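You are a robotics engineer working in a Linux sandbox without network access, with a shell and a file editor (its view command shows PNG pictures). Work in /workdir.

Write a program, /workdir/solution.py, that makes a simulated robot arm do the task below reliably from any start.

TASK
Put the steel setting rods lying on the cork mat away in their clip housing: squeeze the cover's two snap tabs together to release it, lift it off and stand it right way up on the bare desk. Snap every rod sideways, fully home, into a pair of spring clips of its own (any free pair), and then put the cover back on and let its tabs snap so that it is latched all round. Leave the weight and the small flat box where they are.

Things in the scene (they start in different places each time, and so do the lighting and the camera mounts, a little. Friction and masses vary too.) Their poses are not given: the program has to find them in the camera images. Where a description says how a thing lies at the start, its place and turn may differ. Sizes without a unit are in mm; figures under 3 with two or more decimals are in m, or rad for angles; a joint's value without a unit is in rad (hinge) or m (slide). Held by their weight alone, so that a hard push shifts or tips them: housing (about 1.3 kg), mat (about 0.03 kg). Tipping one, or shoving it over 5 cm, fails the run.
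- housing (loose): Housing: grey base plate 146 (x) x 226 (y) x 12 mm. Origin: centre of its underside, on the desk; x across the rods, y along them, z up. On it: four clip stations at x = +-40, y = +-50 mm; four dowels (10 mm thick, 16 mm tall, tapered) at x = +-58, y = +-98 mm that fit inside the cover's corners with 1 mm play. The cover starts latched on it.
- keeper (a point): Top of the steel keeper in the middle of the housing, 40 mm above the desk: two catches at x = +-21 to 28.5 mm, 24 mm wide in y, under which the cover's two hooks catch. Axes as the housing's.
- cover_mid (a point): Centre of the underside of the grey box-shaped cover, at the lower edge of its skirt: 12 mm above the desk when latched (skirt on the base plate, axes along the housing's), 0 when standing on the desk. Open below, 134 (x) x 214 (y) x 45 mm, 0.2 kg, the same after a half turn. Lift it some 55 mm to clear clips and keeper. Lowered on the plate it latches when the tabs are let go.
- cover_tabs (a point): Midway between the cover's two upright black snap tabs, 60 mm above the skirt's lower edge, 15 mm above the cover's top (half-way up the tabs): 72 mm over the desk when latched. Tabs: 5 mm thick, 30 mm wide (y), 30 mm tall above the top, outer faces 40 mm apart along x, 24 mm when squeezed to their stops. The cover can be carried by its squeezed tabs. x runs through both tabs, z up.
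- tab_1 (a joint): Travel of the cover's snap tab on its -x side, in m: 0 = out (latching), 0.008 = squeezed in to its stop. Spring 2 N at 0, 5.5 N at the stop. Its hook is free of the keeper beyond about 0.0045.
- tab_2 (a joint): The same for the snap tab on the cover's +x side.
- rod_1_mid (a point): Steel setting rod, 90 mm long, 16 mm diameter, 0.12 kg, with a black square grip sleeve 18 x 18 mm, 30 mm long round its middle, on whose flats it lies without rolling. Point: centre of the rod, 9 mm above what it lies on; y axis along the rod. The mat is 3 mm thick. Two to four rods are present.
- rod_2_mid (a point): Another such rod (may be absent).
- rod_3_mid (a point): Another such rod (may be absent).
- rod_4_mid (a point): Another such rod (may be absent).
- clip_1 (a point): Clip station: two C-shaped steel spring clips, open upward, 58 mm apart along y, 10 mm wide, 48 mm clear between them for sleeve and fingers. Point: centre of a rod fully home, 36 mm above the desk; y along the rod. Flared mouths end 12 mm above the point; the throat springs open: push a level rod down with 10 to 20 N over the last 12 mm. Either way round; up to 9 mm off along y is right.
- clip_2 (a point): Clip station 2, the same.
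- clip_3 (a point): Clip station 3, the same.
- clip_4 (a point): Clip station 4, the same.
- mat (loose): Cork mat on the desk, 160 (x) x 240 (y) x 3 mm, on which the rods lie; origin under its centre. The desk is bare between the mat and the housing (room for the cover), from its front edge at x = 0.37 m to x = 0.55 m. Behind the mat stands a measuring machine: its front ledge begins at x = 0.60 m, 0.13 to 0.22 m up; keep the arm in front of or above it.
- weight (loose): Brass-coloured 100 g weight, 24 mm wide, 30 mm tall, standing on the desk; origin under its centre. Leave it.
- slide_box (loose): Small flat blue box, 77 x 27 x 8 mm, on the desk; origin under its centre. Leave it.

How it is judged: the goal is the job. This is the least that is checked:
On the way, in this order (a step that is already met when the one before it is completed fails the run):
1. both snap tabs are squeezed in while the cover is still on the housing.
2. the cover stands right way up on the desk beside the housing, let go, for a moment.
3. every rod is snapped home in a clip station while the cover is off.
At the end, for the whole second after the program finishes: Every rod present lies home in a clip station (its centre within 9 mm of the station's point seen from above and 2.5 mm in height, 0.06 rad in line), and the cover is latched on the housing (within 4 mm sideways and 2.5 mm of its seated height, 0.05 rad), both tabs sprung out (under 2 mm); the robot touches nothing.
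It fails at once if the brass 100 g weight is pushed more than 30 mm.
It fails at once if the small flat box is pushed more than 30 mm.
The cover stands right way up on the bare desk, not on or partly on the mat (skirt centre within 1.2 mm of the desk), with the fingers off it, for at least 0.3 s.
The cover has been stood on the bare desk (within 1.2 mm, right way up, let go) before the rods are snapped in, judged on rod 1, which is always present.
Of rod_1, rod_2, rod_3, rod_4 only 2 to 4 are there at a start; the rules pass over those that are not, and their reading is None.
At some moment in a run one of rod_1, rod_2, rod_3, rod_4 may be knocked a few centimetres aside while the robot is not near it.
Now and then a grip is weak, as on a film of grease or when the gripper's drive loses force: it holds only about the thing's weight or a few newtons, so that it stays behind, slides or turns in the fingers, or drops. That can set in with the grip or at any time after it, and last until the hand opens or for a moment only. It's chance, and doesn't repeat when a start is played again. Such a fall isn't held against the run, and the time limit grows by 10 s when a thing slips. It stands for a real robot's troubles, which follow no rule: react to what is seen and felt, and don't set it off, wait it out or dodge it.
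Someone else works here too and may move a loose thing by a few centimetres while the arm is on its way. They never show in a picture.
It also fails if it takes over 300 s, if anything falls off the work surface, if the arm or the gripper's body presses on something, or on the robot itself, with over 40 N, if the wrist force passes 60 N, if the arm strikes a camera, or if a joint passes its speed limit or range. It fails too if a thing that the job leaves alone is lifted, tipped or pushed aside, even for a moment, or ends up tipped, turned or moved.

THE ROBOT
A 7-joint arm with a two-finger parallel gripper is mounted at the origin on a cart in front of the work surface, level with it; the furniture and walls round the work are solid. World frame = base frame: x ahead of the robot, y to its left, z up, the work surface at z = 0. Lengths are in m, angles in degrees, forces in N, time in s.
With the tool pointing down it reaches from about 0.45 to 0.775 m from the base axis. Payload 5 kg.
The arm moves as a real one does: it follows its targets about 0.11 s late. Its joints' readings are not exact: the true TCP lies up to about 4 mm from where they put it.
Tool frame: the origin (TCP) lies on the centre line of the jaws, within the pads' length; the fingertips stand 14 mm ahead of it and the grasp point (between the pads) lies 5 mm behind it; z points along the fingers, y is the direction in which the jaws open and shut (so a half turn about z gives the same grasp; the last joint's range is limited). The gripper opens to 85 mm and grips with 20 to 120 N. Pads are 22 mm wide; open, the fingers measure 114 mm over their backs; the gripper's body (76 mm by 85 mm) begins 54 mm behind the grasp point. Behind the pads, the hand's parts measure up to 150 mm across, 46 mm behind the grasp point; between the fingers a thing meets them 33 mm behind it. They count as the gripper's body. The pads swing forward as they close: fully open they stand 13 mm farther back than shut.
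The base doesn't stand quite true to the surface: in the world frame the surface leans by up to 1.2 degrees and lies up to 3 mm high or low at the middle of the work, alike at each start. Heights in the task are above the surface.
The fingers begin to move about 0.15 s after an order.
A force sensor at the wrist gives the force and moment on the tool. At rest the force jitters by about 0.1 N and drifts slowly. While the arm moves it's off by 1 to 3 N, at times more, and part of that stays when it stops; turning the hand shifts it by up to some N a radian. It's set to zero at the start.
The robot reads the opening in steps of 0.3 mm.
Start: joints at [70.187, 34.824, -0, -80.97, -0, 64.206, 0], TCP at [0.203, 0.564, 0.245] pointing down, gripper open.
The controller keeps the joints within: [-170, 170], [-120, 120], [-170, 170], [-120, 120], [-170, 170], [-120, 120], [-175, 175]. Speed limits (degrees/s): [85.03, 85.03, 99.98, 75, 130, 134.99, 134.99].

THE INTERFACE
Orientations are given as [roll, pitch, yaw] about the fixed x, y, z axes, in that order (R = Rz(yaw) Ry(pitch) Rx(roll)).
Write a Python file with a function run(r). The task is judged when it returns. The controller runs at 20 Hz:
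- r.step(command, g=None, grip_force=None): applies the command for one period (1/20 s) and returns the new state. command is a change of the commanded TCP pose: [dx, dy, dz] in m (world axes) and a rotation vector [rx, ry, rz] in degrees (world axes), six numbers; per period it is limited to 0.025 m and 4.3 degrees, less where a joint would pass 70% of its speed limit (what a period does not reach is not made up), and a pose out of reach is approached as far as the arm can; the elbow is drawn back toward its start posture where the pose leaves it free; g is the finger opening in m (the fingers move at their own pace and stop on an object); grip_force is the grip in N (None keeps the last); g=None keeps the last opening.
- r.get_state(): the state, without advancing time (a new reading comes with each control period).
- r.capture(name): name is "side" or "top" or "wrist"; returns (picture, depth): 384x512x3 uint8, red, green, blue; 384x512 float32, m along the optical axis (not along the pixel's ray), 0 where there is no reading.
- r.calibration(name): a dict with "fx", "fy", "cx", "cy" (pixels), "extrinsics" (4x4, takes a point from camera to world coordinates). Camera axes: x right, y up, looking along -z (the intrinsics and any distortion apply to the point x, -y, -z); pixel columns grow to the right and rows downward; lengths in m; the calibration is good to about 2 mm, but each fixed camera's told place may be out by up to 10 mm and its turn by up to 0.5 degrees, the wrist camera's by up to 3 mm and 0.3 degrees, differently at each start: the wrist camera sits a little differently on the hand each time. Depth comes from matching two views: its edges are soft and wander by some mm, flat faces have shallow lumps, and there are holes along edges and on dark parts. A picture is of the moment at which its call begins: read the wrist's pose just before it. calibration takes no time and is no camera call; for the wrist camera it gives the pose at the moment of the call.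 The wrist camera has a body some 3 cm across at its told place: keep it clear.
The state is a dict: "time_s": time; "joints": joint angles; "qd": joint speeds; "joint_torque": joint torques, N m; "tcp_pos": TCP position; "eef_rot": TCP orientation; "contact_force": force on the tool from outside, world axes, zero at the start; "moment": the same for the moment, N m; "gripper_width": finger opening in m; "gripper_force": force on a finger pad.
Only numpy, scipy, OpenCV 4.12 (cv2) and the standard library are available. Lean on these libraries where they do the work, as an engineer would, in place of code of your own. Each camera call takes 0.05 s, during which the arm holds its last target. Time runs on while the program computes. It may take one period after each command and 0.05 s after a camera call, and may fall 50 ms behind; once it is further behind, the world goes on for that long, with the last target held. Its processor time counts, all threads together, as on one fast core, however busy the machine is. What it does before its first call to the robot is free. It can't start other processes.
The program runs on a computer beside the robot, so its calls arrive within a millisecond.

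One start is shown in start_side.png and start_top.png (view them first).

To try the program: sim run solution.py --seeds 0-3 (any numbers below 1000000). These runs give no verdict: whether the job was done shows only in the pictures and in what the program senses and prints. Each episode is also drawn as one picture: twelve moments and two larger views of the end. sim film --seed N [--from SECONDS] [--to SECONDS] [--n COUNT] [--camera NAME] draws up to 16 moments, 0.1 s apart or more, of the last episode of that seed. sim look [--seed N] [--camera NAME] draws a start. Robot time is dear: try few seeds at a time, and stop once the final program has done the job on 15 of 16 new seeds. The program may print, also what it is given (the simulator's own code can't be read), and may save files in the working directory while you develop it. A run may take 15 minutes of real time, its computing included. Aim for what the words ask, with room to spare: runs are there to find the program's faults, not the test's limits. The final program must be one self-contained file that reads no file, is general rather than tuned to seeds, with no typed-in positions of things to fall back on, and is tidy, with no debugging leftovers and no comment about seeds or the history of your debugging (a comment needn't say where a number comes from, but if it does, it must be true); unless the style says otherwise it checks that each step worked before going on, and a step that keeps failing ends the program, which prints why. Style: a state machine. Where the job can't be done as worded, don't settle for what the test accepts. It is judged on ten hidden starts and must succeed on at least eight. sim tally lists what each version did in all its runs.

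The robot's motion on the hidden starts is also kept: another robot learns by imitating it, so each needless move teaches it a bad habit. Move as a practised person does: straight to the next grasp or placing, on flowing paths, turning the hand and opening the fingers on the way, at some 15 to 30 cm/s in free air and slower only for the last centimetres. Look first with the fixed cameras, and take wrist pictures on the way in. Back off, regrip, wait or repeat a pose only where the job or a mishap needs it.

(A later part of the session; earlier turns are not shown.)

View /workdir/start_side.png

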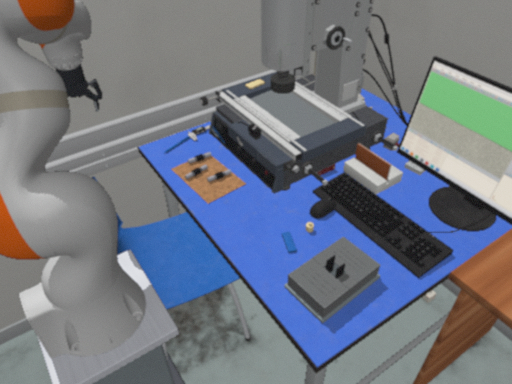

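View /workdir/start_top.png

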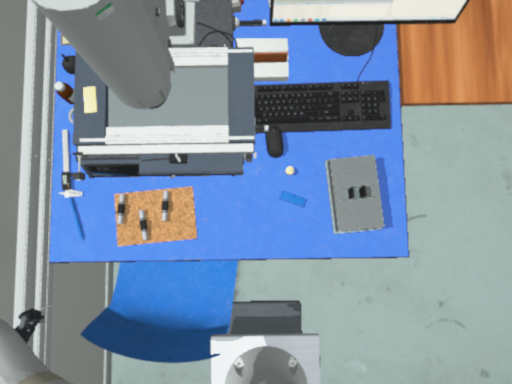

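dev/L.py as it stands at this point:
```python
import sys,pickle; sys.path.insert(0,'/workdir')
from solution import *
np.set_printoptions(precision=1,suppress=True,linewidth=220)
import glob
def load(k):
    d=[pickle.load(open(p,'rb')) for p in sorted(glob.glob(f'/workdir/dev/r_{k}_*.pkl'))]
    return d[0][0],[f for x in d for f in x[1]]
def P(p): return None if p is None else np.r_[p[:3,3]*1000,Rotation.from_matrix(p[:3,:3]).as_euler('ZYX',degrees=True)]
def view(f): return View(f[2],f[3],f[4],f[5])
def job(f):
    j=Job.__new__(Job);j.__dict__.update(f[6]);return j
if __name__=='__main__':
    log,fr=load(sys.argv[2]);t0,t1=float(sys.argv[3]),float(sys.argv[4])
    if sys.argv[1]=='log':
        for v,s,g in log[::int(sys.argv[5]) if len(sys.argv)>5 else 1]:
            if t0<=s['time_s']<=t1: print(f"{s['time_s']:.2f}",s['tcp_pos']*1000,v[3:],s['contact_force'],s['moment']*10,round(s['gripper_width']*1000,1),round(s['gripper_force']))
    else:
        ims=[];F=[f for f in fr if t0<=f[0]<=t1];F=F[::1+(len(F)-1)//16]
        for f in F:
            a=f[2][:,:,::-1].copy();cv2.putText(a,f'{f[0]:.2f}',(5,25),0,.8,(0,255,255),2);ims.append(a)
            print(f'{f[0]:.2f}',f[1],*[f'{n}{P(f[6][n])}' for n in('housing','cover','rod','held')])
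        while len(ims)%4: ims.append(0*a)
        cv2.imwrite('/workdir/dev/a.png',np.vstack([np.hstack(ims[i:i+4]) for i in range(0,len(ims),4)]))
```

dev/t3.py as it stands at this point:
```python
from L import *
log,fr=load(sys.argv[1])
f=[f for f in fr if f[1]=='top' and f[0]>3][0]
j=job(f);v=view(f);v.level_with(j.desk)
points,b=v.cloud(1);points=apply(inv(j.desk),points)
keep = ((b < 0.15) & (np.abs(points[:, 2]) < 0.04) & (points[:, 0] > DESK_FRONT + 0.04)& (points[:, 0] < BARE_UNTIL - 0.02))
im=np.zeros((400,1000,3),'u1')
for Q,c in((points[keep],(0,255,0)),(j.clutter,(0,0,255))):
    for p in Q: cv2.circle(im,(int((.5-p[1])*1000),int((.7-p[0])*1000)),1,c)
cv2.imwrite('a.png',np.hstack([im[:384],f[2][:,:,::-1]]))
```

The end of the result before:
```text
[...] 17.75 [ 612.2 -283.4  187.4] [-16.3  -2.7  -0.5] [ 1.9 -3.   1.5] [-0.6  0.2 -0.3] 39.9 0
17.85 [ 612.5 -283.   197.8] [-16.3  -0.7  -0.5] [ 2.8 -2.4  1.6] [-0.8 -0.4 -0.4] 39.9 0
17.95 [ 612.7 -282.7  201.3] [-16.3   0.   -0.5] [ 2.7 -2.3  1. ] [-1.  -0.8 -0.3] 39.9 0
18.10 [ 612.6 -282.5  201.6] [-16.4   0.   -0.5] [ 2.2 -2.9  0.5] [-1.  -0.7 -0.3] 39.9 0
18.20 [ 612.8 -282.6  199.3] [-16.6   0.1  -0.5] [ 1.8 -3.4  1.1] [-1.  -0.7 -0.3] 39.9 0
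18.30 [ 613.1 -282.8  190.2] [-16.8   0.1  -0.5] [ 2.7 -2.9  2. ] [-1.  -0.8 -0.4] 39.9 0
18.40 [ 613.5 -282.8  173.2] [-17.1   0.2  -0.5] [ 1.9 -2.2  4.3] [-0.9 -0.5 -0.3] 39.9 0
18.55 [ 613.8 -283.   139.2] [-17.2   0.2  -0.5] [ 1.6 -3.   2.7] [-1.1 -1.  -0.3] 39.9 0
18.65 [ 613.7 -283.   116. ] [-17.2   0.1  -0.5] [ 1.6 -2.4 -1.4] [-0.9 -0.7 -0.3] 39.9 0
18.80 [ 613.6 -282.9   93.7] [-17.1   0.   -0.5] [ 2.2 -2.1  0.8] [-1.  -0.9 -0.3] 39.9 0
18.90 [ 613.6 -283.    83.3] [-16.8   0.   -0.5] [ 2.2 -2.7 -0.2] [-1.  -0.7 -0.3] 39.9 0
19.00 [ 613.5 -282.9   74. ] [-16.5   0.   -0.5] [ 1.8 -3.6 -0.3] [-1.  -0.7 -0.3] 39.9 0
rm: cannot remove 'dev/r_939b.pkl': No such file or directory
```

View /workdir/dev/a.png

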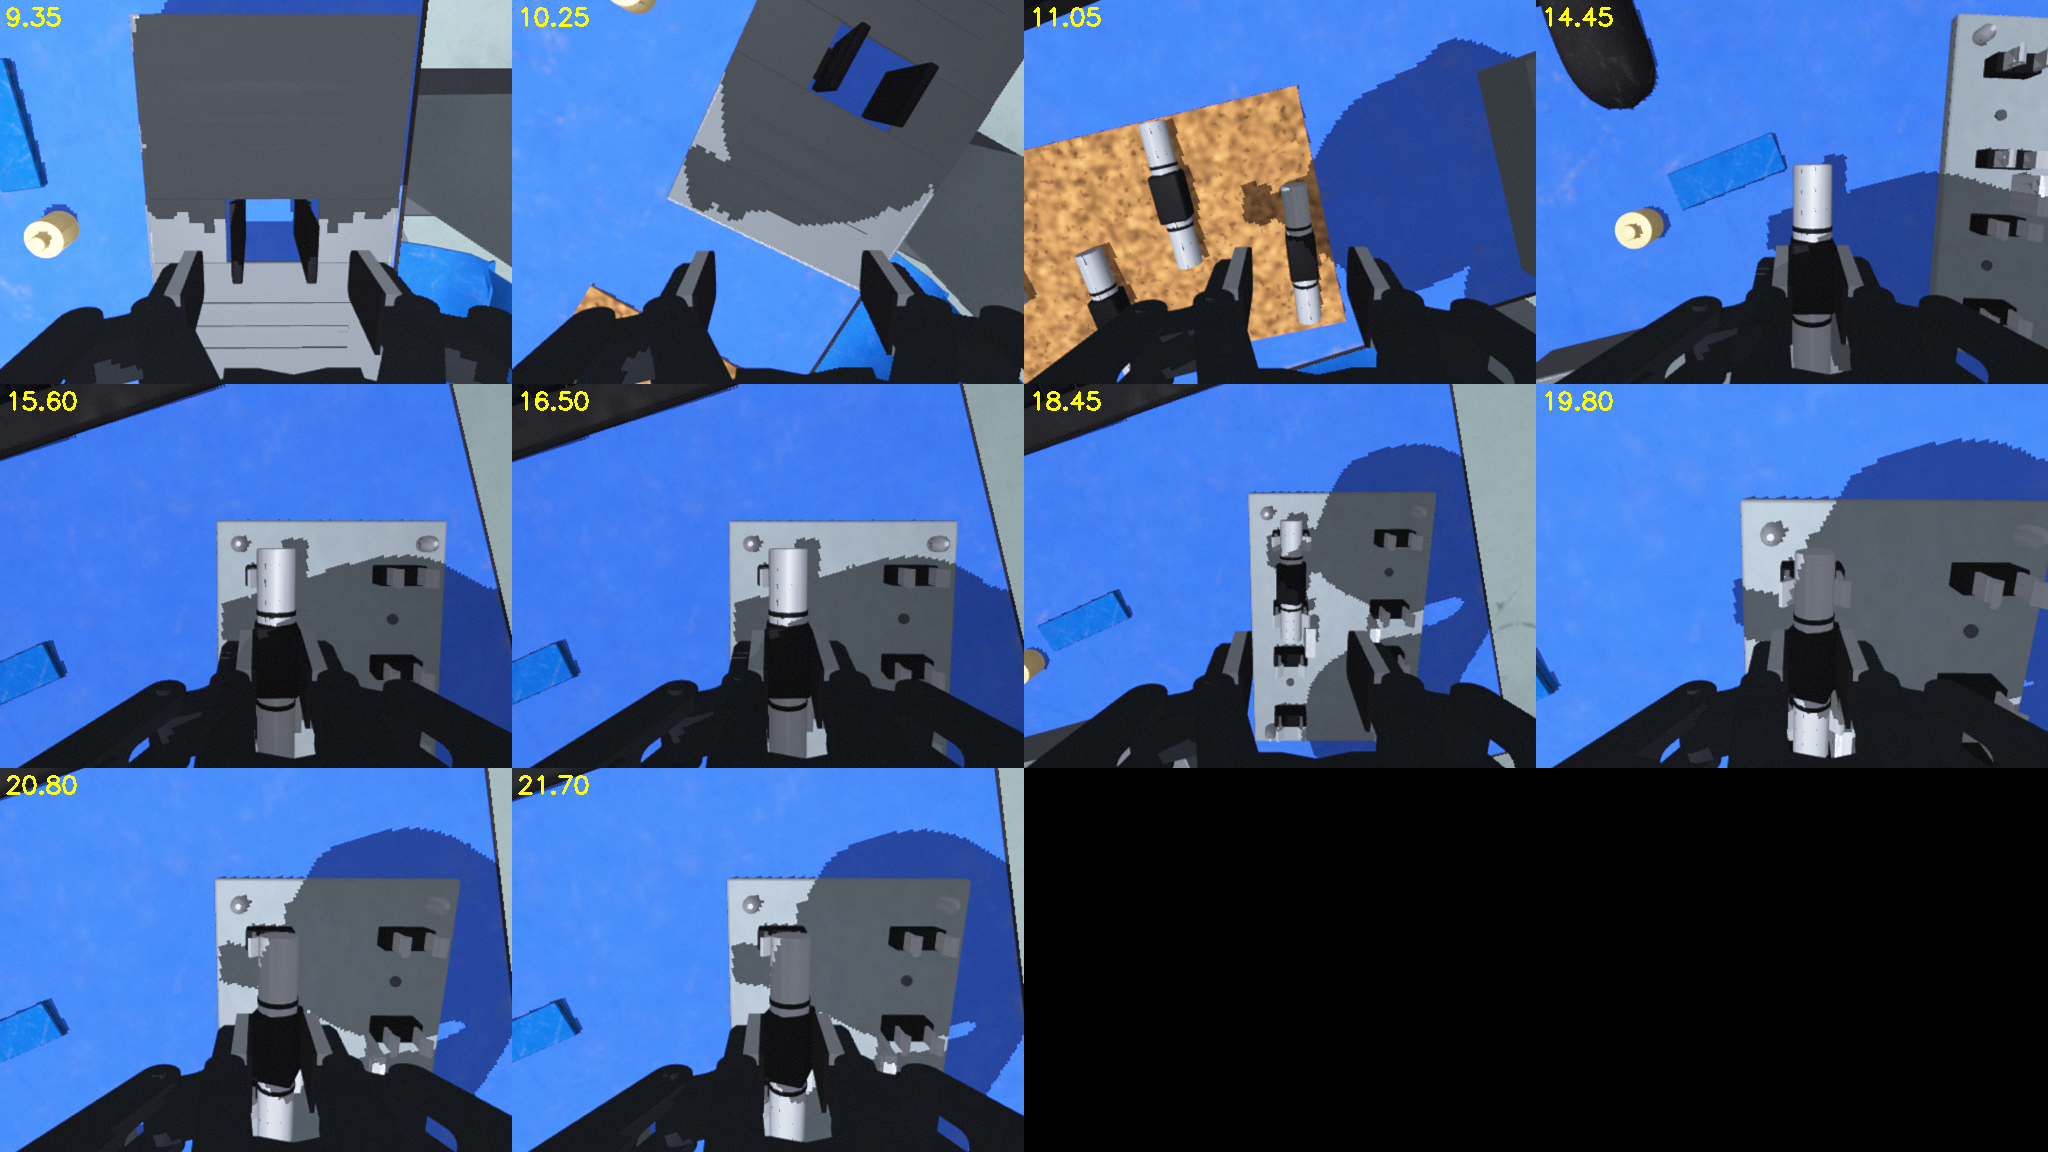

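```bash
cd /workdir/dev; cat > t3.py <<'E'
from L import *
log,fr=load(sys.argv[1])
for f in fr:
    j=job(f);v=view(f)
    if f[1]=='wrist' and apart(f[5],j.housing)<.2 and j.parked and f[0]<55:
        p,n=fit_outline(v,j.housing,[PLATE]);print(round(f[0],2),P(f[5])[:3],P(p),n,P(fit_top(v,p,PLATE,.005)))
    if f[1]=='side':
        v.level_with(j.desk);p,n=fit_outline(v,j.side_bias@j.housing,[PLATE]);print(round(f[0],2),'side',P(j.housing),P(inv(j.side_bias)@p),n,P(j.held))
E
python3 t3.py 939b; sim film --seed 0 --from 55 --to 80 --n 16 --camera wrist
```

```text
picture: /workdir/dev/pics/part_0_0.png
Traceback (most recent call last):
  File "/workdir/dev/t3.py", line 5, in <module>
    if f[1]=='wrist' and apart(f[5],j.housing)<.2 and j.parked and f[0]<55:
                         ~~~~~^^^^^^^^^^^^^^^^
  File "/workdir/solution.py", line 101, in apart
    return np.linalg.norm(a[:2, 3] - b[:2, 3])
                                     ~^^^^^^^
TypeError: 'NoneType' object is not subscriptable
```

```bash
cd /workdir/dev; sed -i 's/^for f in fr:/for f in fr[2:]:/' t3.py; python3 t3.py 939b
```

View /workdir/dev/pics/part_0_0.png

```text
14.45 [ 568.1 -140.3  115.7] [ 552.1 -308.1    3.1  -16.6    0.    -0.5] (32, 9) [ 552.1 -308.1    2.9  -16.6    0.    -0.6]
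15.05 [ 609.4 -276.3  103.1] [ 552.5 -306.6    2.9  -16.4    0.    -0.5] (15, 24) [ 552.5 -306.7    3.2  -16.4    0.1   -0.6]
15.6 [ 611.3 -283.5  107.1] [ 552.5 -306.6    2.9  -16.4    0.    -0.5] (15, 23) [ 552.4 -306.6    3.3  -16.4    0.1   -0.7]
16.05 [ 611.2 -283.4  108.6] [ 552.5 -306.7    2.9  -16.4    0.    -0.5] (16, 24) [ 552.5 -306.8    3.2  -16.4    0.    -0.7]
16.5 [ 611.2 -283.4  108.4] [ 552.5 -306.7    2.9  -16.4    0.    -0.5] (16, 24) [ 552.4 -306.7    3.4  -16.4    0.2   -0.6]
18.05 [ 612.7 -282.6  201.6] [ 552.1 -307.8    2.9  -16.4    0.    -0.5] (37, 24) [ 552.1 -307.8    3.1  -16.4    0.    -0.6]
18.45 [ 613.5 -282.8  173.2] [ 552.2 -307.4    3.1  -16.2    0.    -0.5] (35, 24) [ 552.2 -307.4    2.8  -16.2    0.1   -0.5]
18.7 [ 613.7 -283.   116. ] [ 552.8 -306.3    3.   -16.4    0.    -0.5] (20, 24) [ 552.8 -306.4    3.   -16.4    0.1   -0.5]
19.8 [ 613.1 -283.1   54.6] [ 552.5 -308.1    3.1  -16.4    0.    -0.5] (13, 24) [ 552.5 -308.1    3.3  -16.4    0.1   -0.5]
20.25 [ 612.7 -283.4   92.1] [ 552.8 -306.6    3.   -16.4    0.    -0.5] (15, 24) [ 552.8 -306.6    3.2  -16.4    0.2   -0.6]
20.8 [ 612.1 -283.2  105.7] [ 552.8 -306.5    3.   -16.4    0.    -0.5] (17, 24) [ 552.8 -306.5    3.1  -16.4    0.1   -0.6]
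21.25 [ 612.1 -283.1  107.1] [ 552.9 -306.6    3.   -16.4    0.    -0.5] (17, 24) [ 552.9 -306.6    3.2  -16.4    0.1   -0.6]
21.7 [ 612.  -283.2  107.2] [ 552.9 -306.5    3.   -16.4    0.    -0.5] (17, 24) [ 552.9 -306.5    3.2  -16.4    0.1   -0.6]
23.15 [ 612.7 -282.3  200.2] [ 552.2 -307.8    3.1  -16.4    0.    -0.5] (37, 24) [ 552.2 -307.9    3.   -16.4    0.1   -0.7]
23.55 [ 607.5 -280.8  186.7] [ 552.6 -306.3    3.   -16.4    0.    -0.5] (23, 24) [ 552.6 -306.3    2.9  -16.4    0.    -0.5]
23.95 [ 589.6 -276.2  135.5] [ 551.9 -307.3    3.   -16.4    0.    -0.5] (34, 24) [ 551.9 -307.3    3.   -16.4    0.2   -0.6]
24.35 [ 571.5 -271.4  115.1] [ 551.2 -307.     3.   -16.4    0.    -0.5] (37, 23) [ 551.1 -307.1    2.9  -16.4    0.2   -0.7]
24.75 [ 553.3 -266.7   91.6] [ 550.5 -306.7    3.   -16.4    0.    -0.5] (37, 22) [ 550.4 -306.7    2.8  -16.4    0.2   -0.8]
25.25 [ 551.6 -279.    72.3] [ 550.3 -306.5    3.   -16.4    0.    -0.5] (37, 17) [ 550.3 -306.6    2.9  -16.4    0.2   -0.8]
25.9 [ 527.1 -317.    70.8] [ 553.  -307.1    3.   -16.5    0.    -0.5] (27, 14) [ 552.9 -307.2    2.7  -16.5    0.2   -0.7]
26.05 [ 525.7 -317.6   70.7] [ 553.  -307.2    3.   -16.5    0.    -0.5] (25, 14) [ 553.  -307.2    2.8  -16.5    0.2   -0.7]
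26.2 [ 525.7 -317.6   70.6] [ 553.  -307.2    3.   -16.5    0.    -0.5] (26, 14) [ 553.  -307.2    2.8  -16.5    0.2   -0.7]
27.5 [ 526.2 -316.8  201.1] [ 550.2 -306.4    3.   -16.5    0.    -0.5] (37, 24) [ 550.1 -306.4    2.7  -16.5    0.2   -0.6]
28.05 [ 551.9 -307.   202.1] [ 550.7 -306.6    2.7  -16.4    0.    -0.5] (38, 24) [ 550.6 -306.6    2.8  -16.4    0.2   -0.7]
36.4 [ 562.  -206.9  116.3] [ 551.8 -307.8    2.8  -16.5    0.    -0.5] (25, 21) [ 551.8 -307.8    3.1  -16.5    0.1   -0.7]
37.0 [ 586.4 -350.2  106. ] [ 551.1 -308.4    3.1  -16.4    0.    -0.5] (18, 24) [ 551.  -308.4    3.2  -16.4    0.2   -0.7]
37.55 [ 587.8 -359.5  108.6] [ 551.1 -308.5    3.1  -16.4    0.    -0.5] (19, 24) [ 551.1 -308.6    3.1  -16.4   -0.1   -0.7]
38.0 [ 587.7 -359.4  110. ] [ 551.2 -308.5    3.1  -16.4    0.    -0.5] (19, 24) [ 551.2 -308.5    3.2  -16.4    0.1   -0.7]
38.45 [ 587.7 -359.5  109.9] [ 551.1 -308.5    3.1  -16.4    0.    -0.5] (19, 24) [ 551.1 -308.5    3.2  -16.4    0.1   -0.5]
40.05 [ 589.7 -358.7  202.3] [ 551.8 -306.6    3.1  -16.5    0.    -0.5] (36, 24) [ 551.8 -306.7    3.1  -16.5    0.    -0.6]
40.45 [ 584.  -346.7  175.3] [ 552.  -306.6    3.1  -16.5    0.    -0.5] (36, 24) [ 551.9 -306.6    3.   -16.5    0.1   -0.6]
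40.85 [ 566.8 -310.8  131.3] [ 551.8 -306.6    3.1  -16.4    0.    -0.5] (26, 24) [ 551.8 -306.6    3.1  -16.4    0.1   -0.7]
41.15 [ 554.1 -284.2  103.6] [ 551.7 -306.6    3.1  -16.4    0.    -0.5] (30, 24) [ 551.7 -306.6    3.4  -16.4    0.    -0.7]
42.85 [ 563.9 -263.1  103.9] [ 552.5 -307.3    3.1  -16.1    0.    -0.5] (48, 11) [ 552.4 -307.4    3.   -16.1    0.1   -0.6]
44.5 [ 500.7 -248.7   77.2] [ 554.2 -307.9    3.1  -16.5    0.    -0.5] (22, 14) [ 554.2 -307.9    2.7  -16.5    0.1   -0.4]
44.65 [ 500.7 -248.7   77.2] [ 554.2 -307.9    3.1  -16.5    0.    -0.5] (22, 14) [ 554.2 -307.9    2.6  -16.5    0.1   -0.4]
46.2 [ 499.2 -246.9  202.3] [ 553.8 -307.5    3.1  -16.6    0.    -0.5] (32, 24) [ 553.7 -307.5    2.6  -16.6    0.1   -0.6]
46.9 [ 550.8 -303.6  202.4] [ 552.  -306.5    2.6  -16.5    0.    -0.5] (35, 24) [ 552.  -306.5    2.9  -16.5    0.    -0.5]
71.9 side [ 553.  -307.1    2.8  -16.5    0.    -0.5] [ 550.1 -297.7    2.7  -16.6    0.    -0.5] (40, 40) [  -0.3   -0.3   64.     0.1    0.2 -179.8]
72.7 side [ 550.1 -297.7    2.7  -16.6    0.    -0.5] [ 549.5 -298.6    2.7  -16.4    0.    -0.5] (37, 34) [  -0.3   -0.3   64.     0.1    0.2 -179.9]
72.9 side [ 550.1 -297.7    2.7  -16.6    0.    -0.5] [ 549.8 -298.7    2.7  -16.6    0.    -0.5] (37, 20) [  -0.3   -0.3   64.     0.1    0.2 -179.9]
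77.4 side [ 550.1 -297.7    2.7  -16.6    0.    -0.5] [ 550.1 -299.1    2.7  -16.9    0.    -0.5] (38, 31) [   0.4   -0.6   64.5   -0.1    0.1 -179.5]
81.9 side [ 550.1 -297.7    2.7  -16.6    0.    -0.5] [ 550.2 -299.     2.7  -16.9    0.    -0.5] (38, 30) [   0.4   -0.5   64.4   -0.1    0.1 -179.6]
86.4 side [ 550.1 -297.7    2.7  -16.6    0.    -0.5] [ 550.1 -299.1    2.7  -16.8    0.    -0.5] (38, 30) [   0.4   -0.4   64.5   -0.1    0.1 -179.7]
90.95 side [ 550.1 -297.7    2.7  -16.6    0.    -0.5] [ 550.1 -299.2    2.7  -16.9    0.    -0.5] (39, 30) [   0.4   -0.5   64.5   -0.1    0.  -179.6]
```

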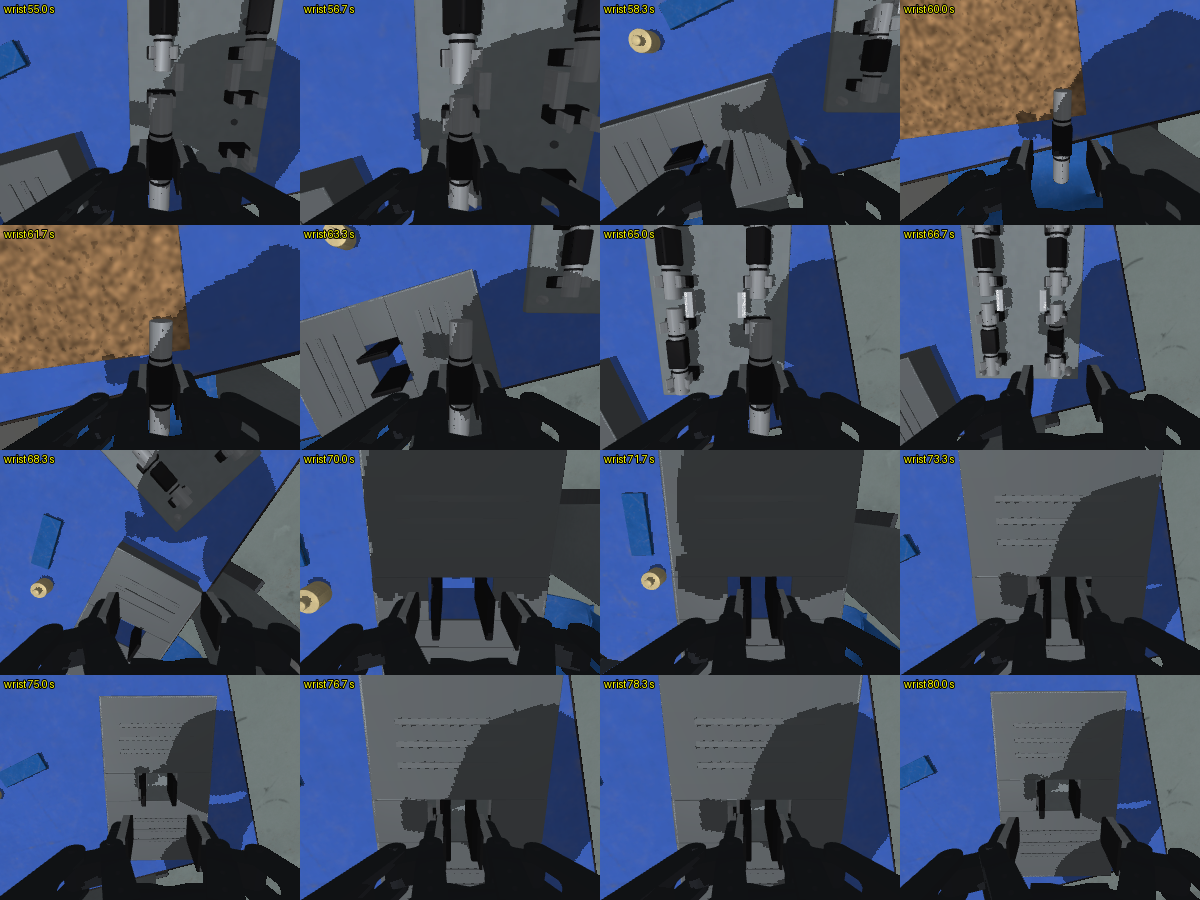

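```bash
cd /workdir; python3 dev/L.py log 939b 64.6 66.8;  python3 dev/L.py log 939b 72.8 74.6; python3 dev/L.py pic 939b 22 27.6
```

View /workdir/dev/a.png

```text
64.60 [ 495.  -331.2  101.3] [-16.4  -0.1  -0.3] [ 1.9 -2.3 -0.3] [-1.  -0.7 -0.3] 16.4 59
64.65 [ 495.  -331.3  104.3] [-16.4  -0.1  -0.3] [ 1.9 -2.5  0.3] [-1.  -0.7 -0.3] 16.4 59
64.70 [ 495.1 -331.3  106.4] [-16.4  -0.1  -0.3] [ 2.5 -2.7  0. ] [-1.  -0.7 -0.3] 16.4 59
64.80 [ 495.1 -331.3  107.7] [-16.4  -0.1  -0.3] [ 2.1 -2.8 -0.9] [-0.9 -0.7 -0.3] 16.4 59
64.85 [ 495.  -331.2  107.8] [-16.4  -0.   -0.3] [ 2.2 -2.7 -1.1] [-0.9 -0.7 -0.3] 16.4 59
64.90 [ 495.  -331.2  107.8] [-16.4  -0.   -0.3] [ 2.2 -2.7 -1.1] [-1.  -0.7 -0.3] 16.4 59
64.95 [ 495.  -331.2  107.8] [-16.4  -0.   -0.3] [ 2.  -2.7 -1.1] [-1.  -0.7 -0.4] 16.4 59
65.00 [ 495.  -331.2  107.8] [-16.4   0.   -0.3] [ 2.2 -2.7 -1.1] [-1.  -0.7 -0.3] 16.4 59
65.05 [ 495.1 -331.2  107.8] [-16.4   0.   -0.3] [ 2.  -2.7 -1.3] [-1.  -0.7 -0.3] 16.4 59
65.10 [ 495.  -331.2  107.8] [-16.4   0.   -0.3] [ 2.1 -2.7 -1.3] [-1.  -0.7 -0.3] 16.4 59
65.15 [ 495.  -331.2  107.8] [-16.4   0.   -0.3] [ 2.1 -2.8 -1.2] [-1.  -0.7 -0.3] 16.4 59
65.25 [ 495.1 -331.2  107.8] [-16.4   0.1  -0.3] [ 2.2 -2.8 -1.2] [-1.  -0.7 -0.3] 16.4 59
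65.30 [ 495.  -331.2  107.8] [-16.4   0.1  -0.3] [ 2.1 -2.8 -1.2] [-1.  -0.7 -0.3] 16.4 59
65.35 [ 495.1 -331.2  107.9] [-16.4   0.1  -0.3] [ 2.1 -2.8 -1.1] [-1.  -0.7 -0.3] 16.4 59
65.40 [ 495.  -331.2  107.8] [-16.4   0.1  -0.3] [ 2.1 -2.7 -1.2] [-1.  -0.7 -0.3] 16.4 59
65.45 [ 495.  -331.2  107.8] [-16.4   0.1  -0.3] [ 2.2 -2.7 -1.2] [-1.  -0.7 -0.4] 16.4 59
65.50 [ 495.  -331.2  107.8] [-16.4   0.1  -0.3] [ 2.2 -2.8 -1.2] [-1.  -0.8 -0.4] 16.4 59
65.55 [ 495.  -331.2  107.8] [-16.4   0.2  -0.3] [ 2.1 -2.7 -1.2] [-1.  -0.8 -0.3] 16.4 59
65.60 [ 495.  -331.2  107.8] [-16.4   0.2  -0.3] [ 2.1 -2.8 -1.2] [-1.  -0.8 -0.3] 16.4 59
65.70 [ 495.  -331.3  107.8] [-16.4   0.1  -0.3] [ 2.2 -2.7 -1.2] [-1.  -0.8 -0.3] 16.4 59
65.75 [ 495.1 -331.2  107.8] [-16.4   0.1  -0.3] [ 2.2 -2.7 -1.2] [-1.  -0.7 -0.3] 16.4 59
65.80 [ 495.1 -331.2  107.8] [-16.4   0.1  -0.3] [ 2.2 -2.7 -1.1] [-1.  -0.8 -0.3] 16.4 59
65.85 [ 495.1 -331.2  107.8] [-16.4   0.   -0.3] [ 2.1 -2.7 -1.2] [-1.  -0.7 -0.3] 16.4 59
65.90 [ 495.  -331.2  107.8] [-16.4  -0.   -0.3] [ 2.1 -2.8 -1.2] [-1.  -0.7 -0.3] 16.4 59
65.95 [ 495.  -331.2  107.8] [-16.4  -0.   -0.3] [ 2.1 -2.8 -1.2] [-1.  -0.7 -0.3] 16.4 59
66.00 [ 495.  -331.2  107.8] [-16.4  -0.1  -0.3] [ 2.2 -2.9 -1.3] [-1.  -0.7 -0.3] 16.4 59
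66.05 [ 495.  -331.2  107.8] [-16.3   0.1  -0.2] [ 2.  -2.6 -1.5] [-0.9 -0.6 -0.3] 16.4 59
66.10 [ 495.  -331.2  107.9] [-16.3   0.1  -0.2] [ 2.2 -2.7 -1.3] [-1.  -0.8 -0.3] 16.4 59
66.15 [ 495.1 -331.4  108. ] [-16.3   0.1  -0.2] [ 2.2 -2.9 -1.1] [-1.1 -0.8 -0.3] 16.4 59
66.20 [ 495.1 -331.4  108. ] [-16.3   0.1  -0.2] [ 2.  -2.9 -0. ] [-1.  -0.7 -0.3] 22.4 0
66.25 [ 495.2 -331.5  108.1] [-16.3   0.1  -0.2] [ 2.1 -2.9  0.1] [-1.  -0.8 -0.3] 29.8 0
66.30 [ 495.2 -331.5  108.2] [-16.3   0.1  -0.2] [ 2.1 -2.7 -0.5] [-1.  -0.8 -0.3] 37.3 0
66.35 [ 495.1 -331.4  108.7] [-16.3   0.1  -0.2] [ 2.3 -2.4 -1.2] [-0.9 -0.7 -0.3] 39.9 0
66.40 [ 495.  -331.4  110.2] [-16.3   0.1  -0.2] [ 1.9 -2.2 -1.6] [-1.  -0.7 -0.3] 39.9 0
66.45 [ 495.1 -331.4  113. ] [-16.3   0.1  -0.2] [ 2.3 -2.8 -1.3] [-1.  -0.7 -0.3] 39.9 0
66.50 [ 495.  -331.3  117.2] [-16.3   0.1  -0.2] [ 2.1 -2.6 -1.8] [-1.  -0.8 -0.4] 39.9 0
66.55 [ 495.  -331.4  122.7] [-16.3   0.1  -0.2] [ 1.9 -2.8 -1.8] [-1.  -0.7 -0.3] 39.9 0
66.60 [ 495.1 -331.4  129.9] [-16.3   0.1  -0.2] [ 2.6 -2.6 -1.9] [-1.  -0.8 -0.3] 39.9 0
66.65 [ 495.1 -331.3  138.8] [-16.3   0.1  -0.3] [ 1.9 -2.8 -0.9] [-1.  -0.7 -0.3] 39.9 0
66.70 [ 495.2 -331.3  149.2] [-16.3   0.1  -0.3] [ 2.5 -4.   0.7] [-1.1 -0.7 -0.3] 39.9 0
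66.75 [ 495.3 -331.2  160.1] [-16.3   0.1  -0.3] [ 1.5 -3.1  0.9] [-1.  -0.7 -0.3] 39.9 0
66.80 [ 495.4 -331.1  170.4] [-16.3   0.1  -0.4] [ 2.6 -2.9  0.2] [-1.  -0.7 -0.2] 39.9 0
72.80 [ 542.5 -272.1  150.4] [-19.2   0.2  -0.6] [ 2.4 -3.8 -1. ] [-0.7 -0.8 -0.3] 20.1 29
72.85 [ 545.2 -279.4  148.5] [-17.5   0.3  -0.6] [ 2.7 -3.9 -0.4] [-1.7 -0.9 -0.3] 20.1 29
72.95 [ 548.6 -289.6  142.5] [-16.5   0.3  -0.6] [ 1.1 -4.  -1.6] [-1.8 -0.7 -0.3] 20.1 29
73.05 [ 550.1 -293.9  136. ] [-16.4   0.3  -0.6] [ 2.4 -4.2 -1.8] [-1.5 -0.7 -0.3] 20.1 29
73.10 [ 550.4 -294.7  133. ] [-16.4   0.3  -0.6] [ 2.6 -3.1 -1.4] [-1.2 -1.1 -0.3] 20.1 29
73.15 [ 550.5 -294.8  129.9] [-16.4   0.3  -0.6] [ 1.9 -2.9 -2.6] [-1.  -0.9 -0.3] 20.1 29
73.20 [ 550.4 -294.9  127.4] [-16.4   0.3  -0.6] [ 1.8 -2.7 -1.9] [-1.  -0.7 -0.3] 20.1 29
73.25 [ 550.5 -295.   125.3] [-16.4   0.3  -0.6] [ 2.2 -2.8 -1.7] [-1.  -0.8 -0.3] 20.1 29
73.30 [ 550.5 -295.   122.8] [-16.4   0.3  -0.6] [ 1.9 -2.7 -1.3] [-1.  -0.8 -0.3] 20.1 29
73.35 [ 550.5 -295.1  119.9] [-16.4   0.3  -0.6] [ 1.7 -3.8 -1.5] [-0.9 -0.8 -0.3] 20.1 29
73.40 [ 550.6 -295.1  116.5] [-16.4   0.3  -0.6] [ 1.7 -3.9 -1.3] [-1.  -0.8 -0.3] 20.1 29
73.45 [ 550.5 -295.1  112.8] [-16.4   0.3  -0.6] [ 2.1 -3.3 -2.1] [-0.9 -0.8 -0.3] 20.1 29
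73.50 [ 550.5 -295.3  109.4] [-16.4   0.3  -0.6] [ 2.2 -2.9 -2.3] [-0.9 -0.8 -0.3] 20.1 29
73.55 [ 550.5 -295.6  106.1] [-16.4   0.3  -0.6] [ 2.1 -3.1 -2.5] [-1.1 -0.8 -0.3] 20.1 29
73.60 [ 550.5 -295.9  103.3] [-16.4   0.3  -0.6] [ 2.2 -3.4 -1.9] [-1.  -0.8 -0.3] 20.1 29
73.65 [ 550.4 -296.1  100.9] [-16.4   0.3  -0.6] [ 2.  -2.6 -1.5] [-1.  -0.8 -0.3] 20.1 29
73.70 [ 550.4 -296.3   98.9] [-16.4   0.3  -0.6] [ 1.9 -2.8 -1.8] [-0.9 -0.8 -0.3] 20.1 29
73.75 [ 550.4 -296.4   97.3] [-16.4   0.3  -0.6] [ 2.1 -2.3 -2.1] [-1.  -0.9 -0.3] 20.1 29
73.80 [ 550.5 -296.5   95.9] [-16.4   0.3  -0.6] [ 2.1 -2.4 -1.9] [-1.  -0.8 -0.3] 20.1 29
73.85 [ 550.5 -296.6   94.6] [-16.4   0.3  -0.6] [ 1.7 -1.5  2.7] [ 0.3 -0.2 -0.4] 20.1 30
73.90 [ 550.6 -296.6   93.6] [-16.4   0.3  -0.6] [-1.   2.5 20.4] [ 8.1  6.6 -0.7] 20.1 33
73.95 [ 551.  -297.    92.8] [-16.6   0.4  -0.5] [ 6.6 -4.  13.4] [-10.9  -8.9  -1.3] 20.1 32
74.00 [ 551.  -296.9   93.1] [-16.6   0.3  -0.6] [ 5.5 -5.6  7.7] [-13.7  -6.4  -1.2] 20.1 31
74.05 [ 550.9 -296.8   93.4] [-16.6   0.3  -0.6] [ 3.9 -4.6  6.8] [-10.1  -3.9  -1. ] 20.1 31
74.10 [ 551.  -296.8   93.5] [-16.6   0.3  -0.6] [ 3.6 -4.4  7.4] [-9.6 -3.2 -0.9] 20.1 31
74.15 [ 550.9 -296.7   93.4] [-16.6   0.3  -0.6] [ 0.4 -7.2  4.7] [-10.7   2.8  -0.4] 26.1 2
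74.20 [ 550.7 -296.8   93.2] [-16.6   0.3  -0.6] [ 0.9 -6.   2.6] [-8.5  1.6 -0.2] 33.6 2
74.25 [ 550.6 -296.8   93.2] [-16.6   0.3  -0.6] [ 1.2 -5.5  0.6] [-6.6  1.1 -0.3] 39.6 1
74.30 [ 550.6 -296.7   93.7] [-16.6   0.3  -0.6] [ 1.7 -5.1 -0.6] [-6.3  0.1 -0.2] 40.2 1
74.35 [ 550.5 -296.6   95.2] [-16.6   0.3  -0.6] [ 1.7 -5.  -1.2] [-5.3  0.  -0.3] 40.2 1
74.40 [ 550.5 -296.5   97.9] [-16.6   0.3  -0.6] [ 1.3 -3.5 -3.4] [-1.7 -0.5 -0.3] 40.2 2
74.45 [ 550.4 -296.4  102. ] [-16.6   0.3  -0.6] [ 1.2 -2.7 -3.4] [-1.3 -0.7 -0.2] 40.2 2
74.50 [ 550.5 -296.4  107.6] [-16.6   0.3  -0.6] [ 1.3 -2.9 -2.1] [-2.3 -0.5 -0.2] 40.2 0
74.55 [ 550.5 -296.4  114.8] [-16.6   0.3  -0.5] [ 1.9 -2.5 -1.6] [-1.  -1.  -0.2] 40.2 1
74.60 [ 550.5 -296.4  123.8] [-16.6   0.3  -0.5] [ 2.5 -2.9 -0.9] [-1.  -0.8 -0.3] 40.2 0
23.15 wrist housing[ 552.1 -307.8    3.1  -16.4    0.    -0.5] cover[460.2 -47.3   0.6 -89.9  -0.4  -0.2] rod[ 611.8 -283.2   98.8  -16.3    0.    -0.5] held[ -0.2   0.    8.4   0.1  -0.2 180. ]
23.55 wrist housing[ 552.2 -307.8    3.   -16.4    0.    -0.5] cover[460.2 -47.3   0.6 -89.9  -0.4  -0.2] rod[ 539.5 -263.4    7.1   73.2    0.6    0. ] held[ -0.2   0.    8.4   0.1  -0.2 180. ]
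23.95 wrist housing[ 552.2 -307.8    3.   -16.4    0.    -0.5] cover[460.2 -47.3   0.6 -89.9  -0.4  -0.2] rod[ 539.5 -263.4    7.1   73.2    0.6    0. ] held[ -0.2   0.    8.4   0.1  -0.2 180. ]
24.35 wrist housing[ 552.2 -307.8    3.   -16.4    0.    -0.5] cover[460.2 -47.3   0.6 -89.9  -0.4  -0.2] rod[ 539.5 -263.4    7.1   73.2    0.6    0. ] held[ -0.2   0.    8.4   0.1  -0.2 180. ]
24.75 wrist housing[ 552.2 -307.8    3.   -16.4    0.    -0.5] cover[460.2 -47.3   0.6 -89.9  -0.4  -0.2] rod[ 539.5 -263.4    7.1   73.2    0.6    0. ] held[ -0.2   0.    8.4   0.1  -0.2 180. ]
25.25 wrist housing[ 552.2 -307.8    3.   -16.4    0.    -0.5] cover[460.2 -47.3   0.6 -89.9  -0.4  -0.2] rod[ 565.6 -298.    36.9   53.9   -2.6    0. ] held[ -0.2   0.    8.4   0.1  -0.2 180. ]
25.90 wrist housing[ 552.2 -307.8    3.   -16.4    0.    -0.5] cover[460.2 -47.3   0.6 -89.9  -0.4  -0.2] rod[ 525.3 -317.7    7.6   44.3    0.4   -0.2] held[ -0.2   0.    8.4   0.1  -0.2 180. ]
26.05 wrist housing[ 552.2 -307.8    3.   -16.4    0.    -0.5] cover[460.2 -47.3   0.6 -89.9  -0.4  -0.2] rod[ 525.3 -317.7    7.6   44.3    0.4   -0.2] held[ -0.2   0.    8.4   0.1  -0.2 180. ]
26.20 wrist housing[ 552.2 -307.8    3.   -16.4    0.    -0.5] cover[460.2 -47.3   0.6 -89.9  -0.4  -0.2] rod[ 525.3 -317.7    7.6   44.3    0.4   -0.2] held[ -0.2   0.    8.4   0.1  -0.2 180. ]
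27.50 wrist housing[ 552.2 -307.8    3.   -16.4    0.    -0.5] cover[460.2 -47.3   0.6 -89.9  -0.4  -0.2] rod[ 525.3 -317.7    7.6   44.3    0.4   -0.2] held[ -0.2   0.    8.4   0.1  -0.2 180. ]
```

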